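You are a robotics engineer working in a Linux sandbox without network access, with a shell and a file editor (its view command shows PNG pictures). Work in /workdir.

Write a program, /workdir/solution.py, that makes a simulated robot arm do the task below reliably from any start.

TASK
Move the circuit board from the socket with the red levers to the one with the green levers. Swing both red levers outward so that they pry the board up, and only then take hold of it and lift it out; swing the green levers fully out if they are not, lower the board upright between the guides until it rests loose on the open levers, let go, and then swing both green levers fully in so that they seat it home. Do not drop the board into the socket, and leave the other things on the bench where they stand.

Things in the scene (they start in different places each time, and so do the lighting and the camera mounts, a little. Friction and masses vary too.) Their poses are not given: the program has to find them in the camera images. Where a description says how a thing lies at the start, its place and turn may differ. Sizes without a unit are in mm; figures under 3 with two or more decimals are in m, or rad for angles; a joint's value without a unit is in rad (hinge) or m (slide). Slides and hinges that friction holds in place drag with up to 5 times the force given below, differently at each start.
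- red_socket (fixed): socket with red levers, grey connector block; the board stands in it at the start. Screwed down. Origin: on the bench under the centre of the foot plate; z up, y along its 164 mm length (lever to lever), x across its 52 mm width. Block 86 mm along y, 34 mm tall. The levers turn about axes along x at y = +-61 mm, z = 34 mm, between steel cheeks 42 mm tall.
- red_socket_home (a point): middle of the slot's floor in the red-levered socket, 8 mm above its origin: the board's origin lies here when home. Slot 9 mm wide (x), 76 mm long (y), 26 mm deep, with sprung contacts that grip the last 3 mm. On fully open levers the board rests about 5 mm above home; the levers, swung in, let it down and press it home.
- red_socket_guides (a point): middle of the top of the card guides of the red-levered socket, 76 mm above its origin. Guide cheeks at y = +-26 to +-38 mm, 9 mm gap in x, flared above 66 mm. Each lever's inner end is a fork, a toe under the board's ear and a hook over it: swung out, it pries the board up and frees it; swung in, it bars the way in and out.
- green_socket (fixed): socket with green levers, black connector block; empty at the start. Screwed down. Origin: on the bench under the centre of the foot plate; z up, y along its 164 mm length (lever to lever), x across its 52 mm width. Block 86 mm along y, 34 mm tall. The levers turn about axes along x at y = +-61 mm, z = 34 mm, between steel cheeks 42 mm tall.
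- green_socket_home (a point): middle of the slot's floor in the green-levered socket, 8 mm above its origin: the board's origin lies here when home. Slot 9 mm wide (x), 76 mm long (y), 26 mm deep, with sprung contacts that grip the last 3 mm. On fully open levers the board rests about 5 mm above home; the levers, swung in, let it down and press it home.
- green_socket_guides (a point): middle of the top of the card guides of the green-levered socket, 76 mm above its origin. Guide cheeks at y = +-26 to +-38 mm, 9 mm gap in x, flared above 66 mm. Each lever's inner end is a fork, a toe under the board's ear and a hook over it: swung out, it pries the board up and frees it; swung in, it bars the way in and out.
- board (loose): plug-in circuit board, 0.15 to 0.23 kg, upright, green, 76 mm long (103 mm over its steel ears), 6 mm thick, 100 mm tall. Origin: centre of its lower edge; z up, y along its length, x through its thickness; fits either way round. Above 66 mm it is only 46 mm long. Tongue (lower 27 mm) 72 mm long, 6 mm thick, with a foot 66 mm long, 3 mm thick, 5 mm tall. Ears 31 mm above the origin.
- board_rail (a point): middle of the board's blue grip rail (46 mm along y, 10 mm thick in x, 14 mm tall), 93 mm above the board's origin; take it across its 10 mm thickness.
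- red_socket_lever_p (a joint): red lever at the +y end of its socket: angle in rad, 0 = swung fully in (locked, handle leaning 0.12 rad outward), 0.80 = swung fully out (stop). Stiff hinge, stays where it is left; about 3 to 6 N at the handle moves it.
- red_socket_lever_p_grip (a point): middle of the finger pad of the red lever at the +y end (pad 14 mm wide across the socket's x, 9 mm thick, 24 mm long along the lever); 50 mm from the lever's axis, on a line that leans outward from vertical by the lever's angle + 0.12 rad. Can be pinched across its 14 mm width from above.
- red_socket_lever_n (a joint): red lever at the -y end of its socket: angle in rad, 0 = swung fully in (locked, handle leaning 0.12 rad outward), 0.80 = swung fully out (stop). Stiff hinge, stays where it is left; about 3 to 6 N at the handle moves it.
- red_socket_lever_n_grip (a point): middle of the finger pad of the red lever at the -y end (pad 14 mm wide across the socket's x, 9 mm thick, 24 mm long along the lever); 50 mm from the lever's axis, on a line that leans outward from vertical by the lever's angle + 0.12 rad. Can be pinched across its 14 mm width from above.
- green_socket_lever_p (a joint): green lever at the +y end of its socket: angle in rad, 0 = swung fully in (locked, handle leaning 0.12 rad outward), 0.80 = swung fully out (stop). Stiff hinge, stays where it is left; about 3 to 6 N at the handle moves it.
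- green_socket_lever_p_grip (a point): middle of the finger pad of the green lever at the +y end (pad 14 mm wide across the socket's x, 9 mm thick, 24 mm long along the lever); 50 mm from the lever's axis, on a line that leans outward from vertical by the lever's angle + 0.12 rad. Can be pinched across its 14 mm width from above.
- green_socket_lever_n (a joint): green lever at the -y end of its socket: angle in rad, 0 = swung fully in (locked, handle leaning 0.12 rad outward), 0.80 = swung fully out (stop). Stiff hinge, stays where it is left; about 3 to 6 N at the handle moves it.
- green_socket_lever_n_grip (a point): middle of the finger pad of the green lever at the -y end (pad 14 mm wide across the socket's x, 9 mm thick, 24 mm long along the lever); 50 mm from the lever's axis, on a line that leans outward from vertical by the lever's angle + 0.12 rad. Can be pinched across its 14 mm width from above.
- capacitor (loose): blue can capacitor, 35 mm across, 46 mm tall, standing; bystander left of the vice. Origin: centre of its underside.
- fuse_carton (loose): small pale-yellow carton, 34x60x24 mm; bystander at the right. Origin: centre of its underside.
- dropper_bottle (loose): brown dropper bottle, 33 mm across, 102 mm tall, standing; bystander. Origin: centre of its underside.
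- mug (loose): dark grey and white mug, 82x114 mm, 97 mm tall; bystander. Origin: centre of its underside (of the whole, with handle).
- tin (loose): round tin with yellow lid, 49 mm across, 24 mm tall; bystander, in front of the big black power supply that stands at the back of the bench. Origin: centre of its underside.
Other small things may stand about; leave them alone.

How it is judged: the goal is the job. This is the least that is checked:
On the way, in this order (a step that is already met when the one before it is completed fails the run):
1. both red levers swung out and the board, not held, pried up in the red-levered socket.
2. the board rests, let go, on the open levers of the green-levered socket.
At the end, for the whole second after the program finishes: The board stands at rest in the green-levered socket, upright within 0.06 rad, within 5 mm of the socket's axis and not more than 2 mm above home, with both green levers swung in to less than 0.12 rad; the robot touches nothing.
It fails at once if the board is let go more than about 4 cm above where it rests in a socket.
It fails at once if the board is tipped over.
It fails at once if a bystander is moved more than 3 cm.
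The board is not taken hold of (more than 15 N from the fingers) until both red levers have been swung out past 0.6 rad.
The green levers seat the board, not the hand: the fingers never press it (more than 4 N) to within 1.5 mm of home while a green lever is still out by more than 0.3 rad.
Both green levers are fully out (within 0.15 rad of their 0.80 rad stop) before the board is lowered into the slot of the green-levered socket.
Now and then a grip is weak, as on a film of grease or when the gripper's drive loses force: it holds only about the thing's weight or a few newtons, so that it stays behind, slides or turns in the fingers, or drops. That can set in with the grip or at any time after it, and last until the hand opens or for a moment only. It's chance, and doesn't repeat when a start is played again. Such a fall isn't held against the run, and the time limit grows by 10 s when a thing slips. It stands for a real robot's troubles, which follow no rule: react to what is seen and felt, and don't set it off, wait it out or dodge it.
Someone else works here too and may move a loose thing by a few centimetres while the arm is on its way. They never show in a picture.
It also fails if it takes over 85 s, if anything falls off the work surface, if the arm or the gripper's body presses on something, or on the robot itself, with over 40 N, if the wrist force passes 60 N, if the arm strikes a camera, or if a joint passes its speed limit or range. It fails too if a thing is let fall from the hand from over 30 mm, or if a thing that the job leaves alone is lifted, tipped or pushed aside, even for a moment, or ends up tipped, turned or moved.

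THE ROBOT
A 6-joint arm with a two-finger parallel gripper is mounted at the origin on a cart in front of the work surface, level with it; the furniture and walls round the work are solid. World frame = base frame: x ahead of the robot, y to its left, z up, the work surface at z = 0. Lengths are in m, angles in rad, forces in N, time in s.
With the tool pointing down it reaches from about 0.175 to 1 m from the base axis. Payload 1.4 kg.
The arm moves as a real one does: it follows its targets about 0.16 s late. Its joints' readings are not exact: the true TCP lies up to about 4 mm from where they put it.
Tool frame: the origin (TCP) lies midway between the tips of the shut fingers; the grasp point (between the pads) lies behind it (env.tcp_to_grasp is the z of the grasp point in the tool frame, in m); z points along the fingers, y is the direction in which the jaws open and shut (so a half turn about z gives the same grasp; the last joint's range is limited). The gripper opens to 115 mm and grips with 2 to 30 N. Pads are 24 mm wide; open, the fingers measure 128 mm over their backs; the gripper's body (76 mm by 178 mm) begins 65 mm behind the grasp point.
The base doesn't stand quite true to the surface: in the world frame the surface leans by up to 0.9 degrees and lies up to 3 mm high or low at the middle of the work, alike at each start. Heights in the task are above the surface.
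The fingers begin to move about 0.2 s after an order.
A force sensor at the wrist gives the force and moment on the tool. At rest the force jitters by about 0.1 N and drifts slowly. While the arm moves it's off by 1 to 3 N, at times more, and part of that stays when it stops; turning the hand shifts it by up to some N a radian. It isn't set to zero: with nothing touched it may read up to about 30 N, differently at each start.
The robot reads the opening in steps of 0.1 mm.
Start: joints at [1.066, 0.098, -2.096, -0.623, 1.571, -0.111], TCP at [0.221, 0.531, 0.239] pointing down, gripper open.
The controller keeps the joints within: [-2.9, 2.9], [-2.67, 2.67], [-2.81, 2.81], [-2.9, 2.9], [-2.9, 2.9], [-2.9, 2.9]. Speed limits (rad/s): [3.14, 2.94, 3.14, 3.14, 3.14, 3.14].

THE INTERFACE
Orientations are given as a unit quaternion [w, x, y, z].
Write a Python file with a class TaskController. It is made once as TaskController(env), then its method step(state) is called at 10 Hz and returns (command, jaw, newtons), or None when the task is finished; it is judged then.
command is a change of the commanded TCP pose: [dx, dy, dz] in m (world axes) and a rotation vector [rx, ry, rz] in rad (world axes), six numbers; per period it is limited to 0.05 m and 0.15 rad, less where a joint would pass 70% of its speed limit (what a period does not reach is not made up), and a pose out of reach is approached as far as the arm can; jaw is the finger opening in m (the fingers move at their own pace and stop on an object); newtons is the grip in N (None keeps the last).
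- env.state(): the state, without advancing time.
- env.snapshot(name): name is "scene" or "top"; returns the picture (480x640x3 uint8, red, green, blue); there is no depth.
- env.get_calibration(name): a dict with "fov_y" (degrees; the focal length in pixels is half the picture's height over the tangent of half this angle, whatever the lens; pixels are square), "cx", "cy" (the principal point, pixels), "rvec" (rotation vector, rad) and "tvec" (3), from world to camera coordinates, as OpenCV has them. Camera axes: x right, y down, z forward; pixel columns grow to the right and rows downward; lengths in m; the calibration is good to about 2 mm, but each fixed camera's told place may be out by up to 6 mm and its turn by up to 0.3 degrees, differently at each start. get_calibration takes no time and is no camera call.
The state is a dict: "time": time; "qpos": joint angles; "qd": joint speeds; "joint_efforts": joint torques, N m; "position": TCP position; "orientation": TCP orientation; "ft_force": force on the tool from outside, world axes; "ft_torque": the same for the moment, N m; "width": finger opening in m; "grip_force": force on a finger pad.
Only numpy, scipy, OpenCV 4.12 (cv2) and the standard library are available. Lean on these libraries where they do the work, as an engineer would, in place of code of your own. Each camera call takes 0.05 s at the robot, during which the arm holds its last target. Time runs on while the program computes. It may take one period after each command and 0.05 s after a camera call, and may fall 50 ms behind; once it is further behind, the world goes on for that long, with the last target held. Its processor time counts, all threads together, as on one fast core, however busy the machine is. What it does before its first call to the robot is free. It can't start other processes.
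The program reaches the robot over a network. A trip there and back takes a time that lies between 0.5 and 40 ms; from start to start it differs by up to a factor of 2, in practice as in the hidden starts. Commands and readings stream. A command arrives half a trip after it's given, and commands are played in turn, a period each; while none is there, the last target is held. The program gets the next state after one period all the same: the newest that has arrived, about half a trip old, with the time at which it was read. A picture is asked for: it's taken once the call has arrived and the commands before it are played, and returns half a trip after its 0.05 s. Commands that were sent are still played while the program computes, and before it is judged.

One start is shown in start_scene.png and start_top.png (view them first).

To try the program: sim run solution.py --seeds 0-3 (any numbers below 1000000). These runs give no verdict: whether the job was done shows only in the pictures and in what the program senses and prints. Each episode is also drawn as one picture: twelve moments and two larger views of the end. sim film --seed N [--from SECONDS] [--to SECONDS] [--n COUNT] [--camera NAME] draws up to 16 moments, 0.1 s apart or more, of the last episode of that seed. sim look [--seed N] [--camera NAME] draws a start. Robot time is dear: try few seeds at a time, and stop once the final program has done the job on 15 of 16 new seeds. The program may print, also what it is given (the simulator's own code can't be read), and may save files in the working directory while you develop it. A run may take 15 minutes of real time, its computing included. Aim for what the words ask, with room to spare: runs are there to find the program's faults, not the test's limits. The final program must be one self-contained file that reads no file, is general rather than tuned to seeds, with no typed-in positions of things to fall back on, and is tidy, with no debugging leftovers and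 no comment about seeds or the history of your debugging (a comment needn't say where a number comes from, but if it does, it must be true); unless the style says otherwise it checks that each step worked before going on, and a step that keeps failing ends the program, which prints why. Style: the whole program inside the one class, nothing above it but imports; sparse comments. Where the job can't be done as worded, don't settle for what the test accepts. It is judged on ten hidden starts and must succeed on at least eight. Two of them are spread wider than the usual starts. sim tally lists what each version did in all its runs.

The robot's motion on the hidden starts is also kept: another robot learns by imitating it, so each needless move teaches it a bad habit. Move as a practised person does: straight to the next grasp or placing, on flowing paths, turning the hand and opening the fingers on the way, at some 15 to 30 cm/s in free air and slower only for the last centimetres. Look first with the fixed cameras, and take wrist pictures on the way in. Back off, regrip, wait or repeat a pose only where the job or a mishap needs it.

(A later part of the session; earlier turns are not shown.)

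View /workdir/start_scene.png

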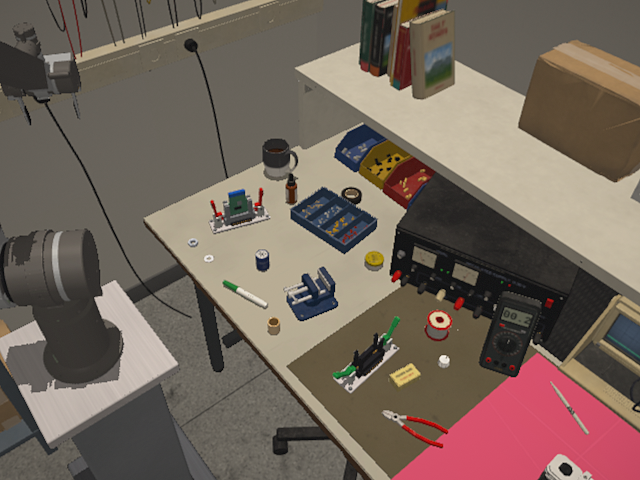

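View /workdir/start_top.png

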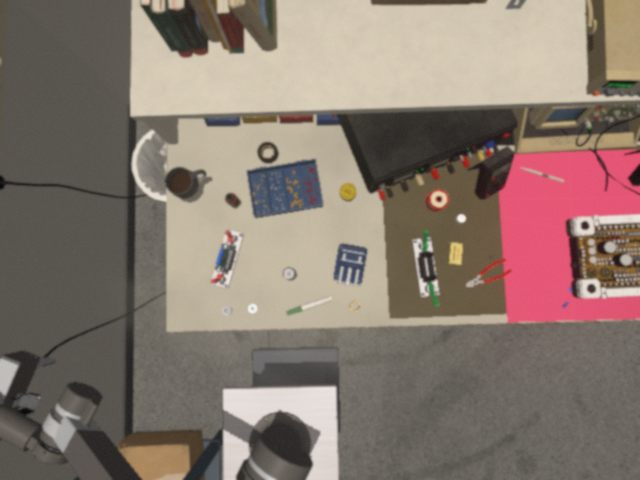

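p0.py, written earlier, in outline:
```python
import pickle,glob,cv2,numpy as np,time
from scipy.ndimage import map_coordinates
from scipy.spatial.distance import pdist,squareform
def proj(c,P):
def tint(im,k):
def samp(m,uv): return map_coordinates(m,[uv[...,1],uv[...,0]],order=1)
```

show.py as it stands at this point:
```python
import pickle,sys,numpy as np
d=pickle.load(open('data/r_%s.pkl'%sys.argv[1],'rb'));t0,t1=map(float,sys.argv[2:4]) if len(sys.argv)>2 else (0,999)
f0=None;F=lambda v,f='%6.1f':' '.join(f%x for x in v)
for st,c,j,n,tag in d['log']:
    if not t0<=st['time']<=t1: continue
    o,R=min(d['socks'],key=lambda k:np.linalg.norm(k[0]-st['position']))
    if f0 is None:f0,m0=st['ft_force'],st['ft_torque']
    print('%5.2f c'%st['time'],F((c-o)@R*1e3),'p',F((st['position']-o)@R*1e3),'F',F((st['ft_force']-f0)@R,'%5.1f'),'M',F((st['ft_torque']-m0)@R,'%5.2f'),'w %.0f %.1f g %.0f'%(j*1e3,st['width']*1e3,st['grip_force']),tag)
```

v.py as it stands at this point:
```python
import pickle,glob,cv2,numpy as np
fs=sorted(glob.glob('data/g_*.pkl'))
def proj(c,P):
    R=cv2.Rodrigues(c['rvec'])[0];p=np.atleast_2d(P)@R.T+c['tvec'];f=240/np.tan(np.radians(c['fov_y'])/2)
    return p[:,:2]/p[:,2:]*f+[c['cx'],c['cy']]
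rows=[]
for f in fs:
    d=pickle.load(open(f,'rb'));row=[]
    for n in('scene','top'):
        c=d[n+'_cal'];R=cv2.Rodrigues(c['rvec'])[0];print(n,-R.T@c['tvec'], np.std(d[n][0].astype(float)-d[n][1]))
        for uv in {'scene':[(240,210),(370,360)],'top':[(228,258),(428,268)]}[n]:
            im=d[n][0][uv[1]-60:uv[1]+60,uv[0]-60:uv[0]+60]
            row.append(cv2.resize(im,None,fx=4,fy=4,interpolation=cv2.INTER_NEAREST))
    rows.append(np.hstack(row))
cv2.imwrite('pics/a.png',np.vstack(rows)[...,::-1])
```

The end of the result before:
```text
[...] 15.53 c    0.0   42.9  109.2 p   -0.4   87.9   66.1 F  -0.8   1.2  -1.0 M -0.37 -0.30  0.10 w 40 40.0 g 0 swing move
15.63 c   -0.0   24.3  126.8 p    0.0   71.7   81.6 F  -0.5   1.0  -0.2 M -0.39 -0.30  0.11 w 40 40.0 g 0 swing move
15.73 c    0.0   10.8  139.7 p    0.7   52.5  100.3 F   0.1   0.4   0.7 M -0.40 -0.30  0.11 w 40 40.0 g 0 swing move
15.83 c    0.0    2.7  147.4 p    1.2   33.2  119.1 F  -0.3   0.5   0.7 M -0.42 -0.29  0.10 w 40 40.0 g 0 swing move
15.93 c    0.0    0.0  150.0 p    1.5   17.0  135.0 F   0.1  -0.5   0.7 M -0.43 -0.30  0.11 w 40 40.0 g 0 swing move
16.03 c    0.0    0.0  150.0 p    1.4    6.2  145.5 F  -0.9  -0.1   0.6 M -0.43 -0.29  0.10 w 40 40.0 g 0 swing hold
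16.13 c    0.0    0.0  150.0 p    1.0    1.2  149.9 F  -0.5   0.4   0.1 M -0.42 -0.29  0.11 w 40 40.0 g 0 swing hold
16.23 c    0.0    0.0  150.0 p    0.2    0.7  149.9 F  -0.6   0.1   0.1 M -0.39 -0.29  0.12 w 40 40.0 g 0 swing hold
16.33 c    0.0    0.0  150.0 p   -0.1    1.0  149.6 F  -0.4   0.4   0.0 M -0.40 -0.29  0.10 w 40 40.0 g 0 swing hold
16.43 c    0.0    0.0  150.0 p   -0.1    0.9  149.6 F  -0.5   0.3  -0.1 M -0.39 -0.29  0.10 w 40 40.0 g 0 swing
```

```bash
cd /workdir; cat > pv.py <<'E'
import pickle,sys,numpy as np,cv2
from p0 import proj
rows=[]
for key in sys.argv[1:]:
  d=pickle.load(open('data/r_%s.pkl'%key,'rb'))
  for tag,st,ims in d['pics']:
    row=[]
    for n in ims:
        x,y=proj(d['cal'][n],st['position']).astype(int)
        im=cv2.resize(cv2.getRectSubPix(ims[n],(130,130),(x+.5,y+.5)),None,fx=3,fy=3,interpolation=2);cv2.putText(im,tag,(5,15),0,.5,(255,255,0));row.append(im)
    rows.append(np.hstack(row))
if len(rows)%2: rows.append(rows[0]*0)
cv2.imwrite('pics/a.png',np.vstack([np.hstack(rows[i:i+2]) for i in range(0,len(rows),2)])[...,::-1])
E
python3 pv.py 0.56532
```

View /workdir/pics/a.png

View /workdir/pics/film_29_2.png

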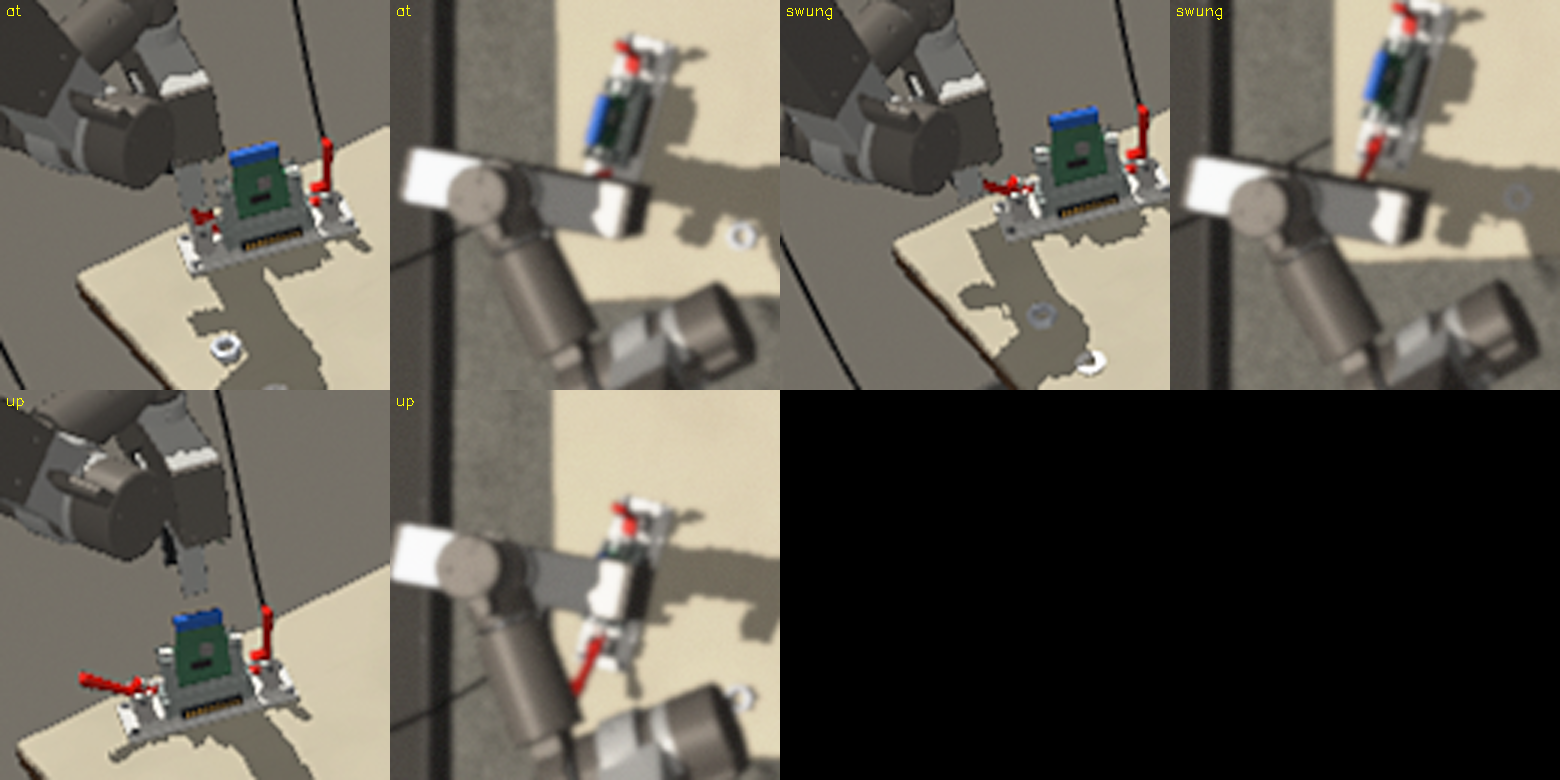

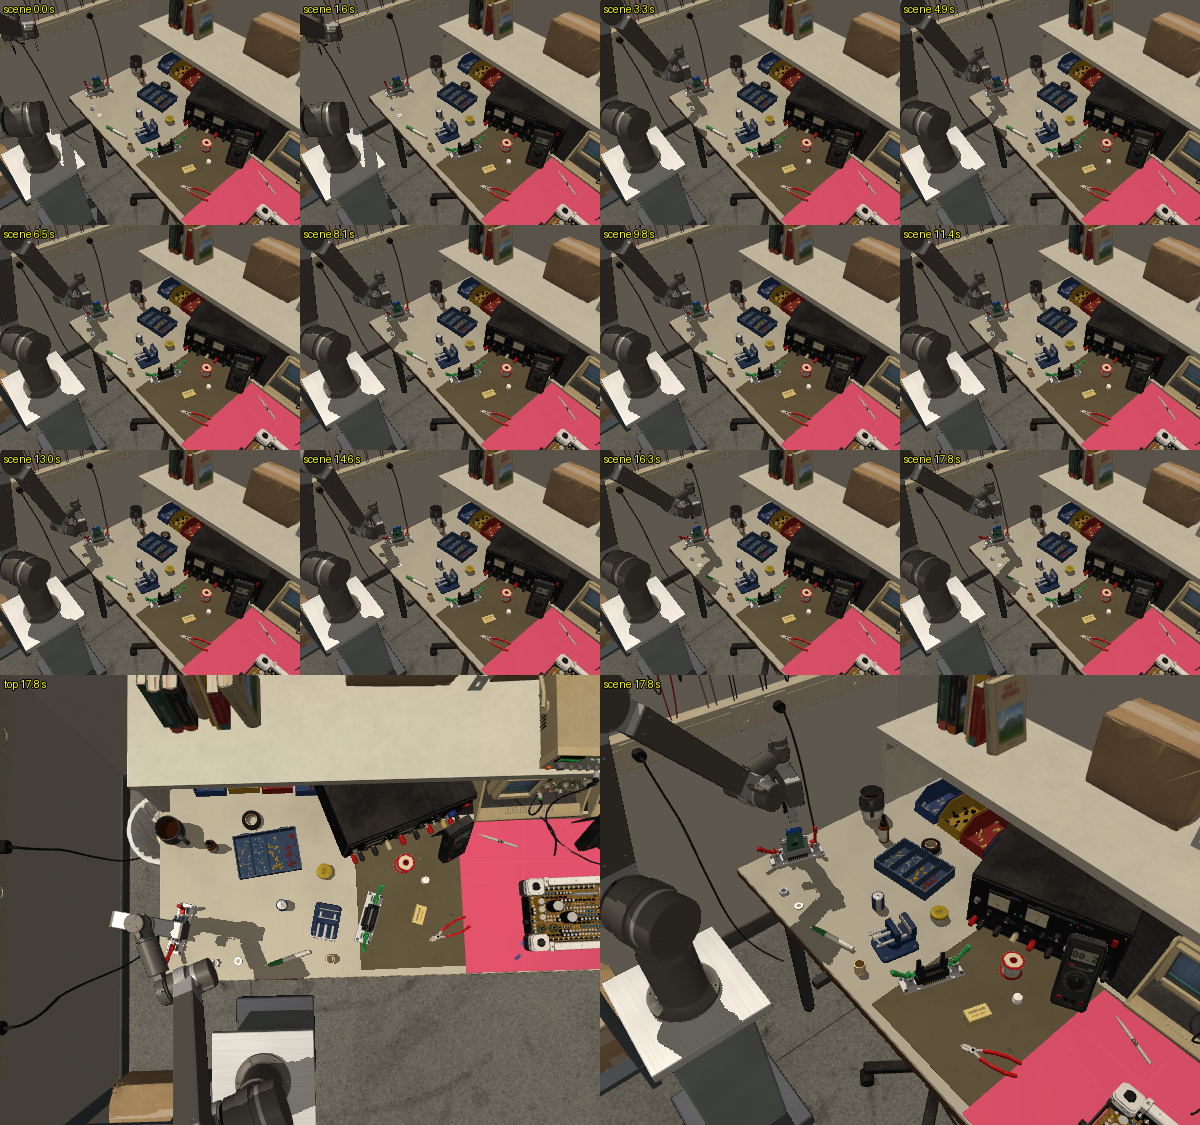

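```bash
cd /workdir; cat base.py > e2.py; cat >> e2.py <<'E'

    def job(self):
        cam=self.camera('top');self.jaw=0
        rot=Rotation.from_matrix(np.diag([1.,-1,-1]))
        for uv in [(195,305),(262,238),(440,238),(462,305)]:
            ray=np.r_[(np.array(uv)-cam.centre)/cam.focal,1]@cam.R;p=cam.eye-ray*cam.eye[2]/ray[2]
            yield from self.move([np.r_[self.pos[:2],.17],p+[0,0,.17],p+[0,0,.013]],rot,blend=.03)
            yield from self.hold(5);f0=self.state['ft_force']
            for i in range(50):
                yield self.send(self.pos-[0,0,.0007])
                if (self.state['ft_force']-f0)[2]>3:break
            print('T',*self.state['position'].round(4))
        yield from self.move([self.pos+[0,0,.02]])
E
sim run e2.py --seeds 8,24,27,13 > o.txt; cat o.txt; python3 - <<'E'
import numpy as np
P=np.array([l.split()[1:] for l in open('/workdir/o.txt') if l.strip().startswith('T ')],float)
A=np.c_[P[:,:2],np.ones(len(P))];c=np.linalg.lstsq(A,P[:,2],rcond=None)[0];print(c,((A@c-P[:,2])*1e3).round(1))
E
```

```text
seed 8: ran (25.07 s)
  peaks (forces smoothed over 0.04 s; joint_speed as a share of its limit): {'wrist_N': 29.12, 'joint_speed': 0.36}
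  printed:
    T 0.3747 0.2157 -0.001
    T 0.5588 0.0241 -0.001
    T 0.5442 -0.4851 -0.0019
    T 0.3528 -0.5367 -0.004
seed 24: stopped at 14.41 s: the force at the wrist passed 60 N (14.41 s)
  peaks (forces smoothed over 0.04 s; joint_speed as a share of its limit): {'wrist_N': 62.52, 'joint_speed': 0.38}
  printed:
    T 0.3407 0.2387 -0.0011
    T 0.53 0.0522 -0.001
seed 27: ran (25.07 s)
  peaks (forces smoothed over 0.04 s; joint_speed as a share of its limit): {'wrist_N': 24.46, 'joint_speed': 0.42}
  printed:
    T 0.3384 0.1999 -0.0014
    T 0.5342 0.0154 -0.0013
    T 0.5459 -0.4995 -0.002
    T 0.355 -0.5627 -0.0042
seed 13: ran (24.97 s)
  peaks (forces smoothed over 0.04 s; joint_speed as a share of its limit): {'wrist_N': 28.65, 'joint_speed': 0.37}
  printed:
    T 0.3534 0.234 -0.0011
    T 0.5387 0.0429 -0.001
    T 0.5284 -0.4594 -0.0019
    T 0.3405 -0.5132 -0.004
seed 8 drawn, picture: /workdir/pics/film_33_8.png
seed 13 drawn, picture: /workdir/pics/film_33_13.png
seed 24 drawn, picture: /workdir/pics/film_33_24.png
seed 27 drawn, picture: /workdir/pics/film_33_27.png
4 run
[ 0.00644765  0.00314687 -0.00433613] [-0.2  0.3 -0.5  0.2 -0.3  0.2 -0.1  0.5 -0.4  0.4 -0.2  0.3 -0.5  0.2]
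```

View /workdir/pics/film_33_24.png

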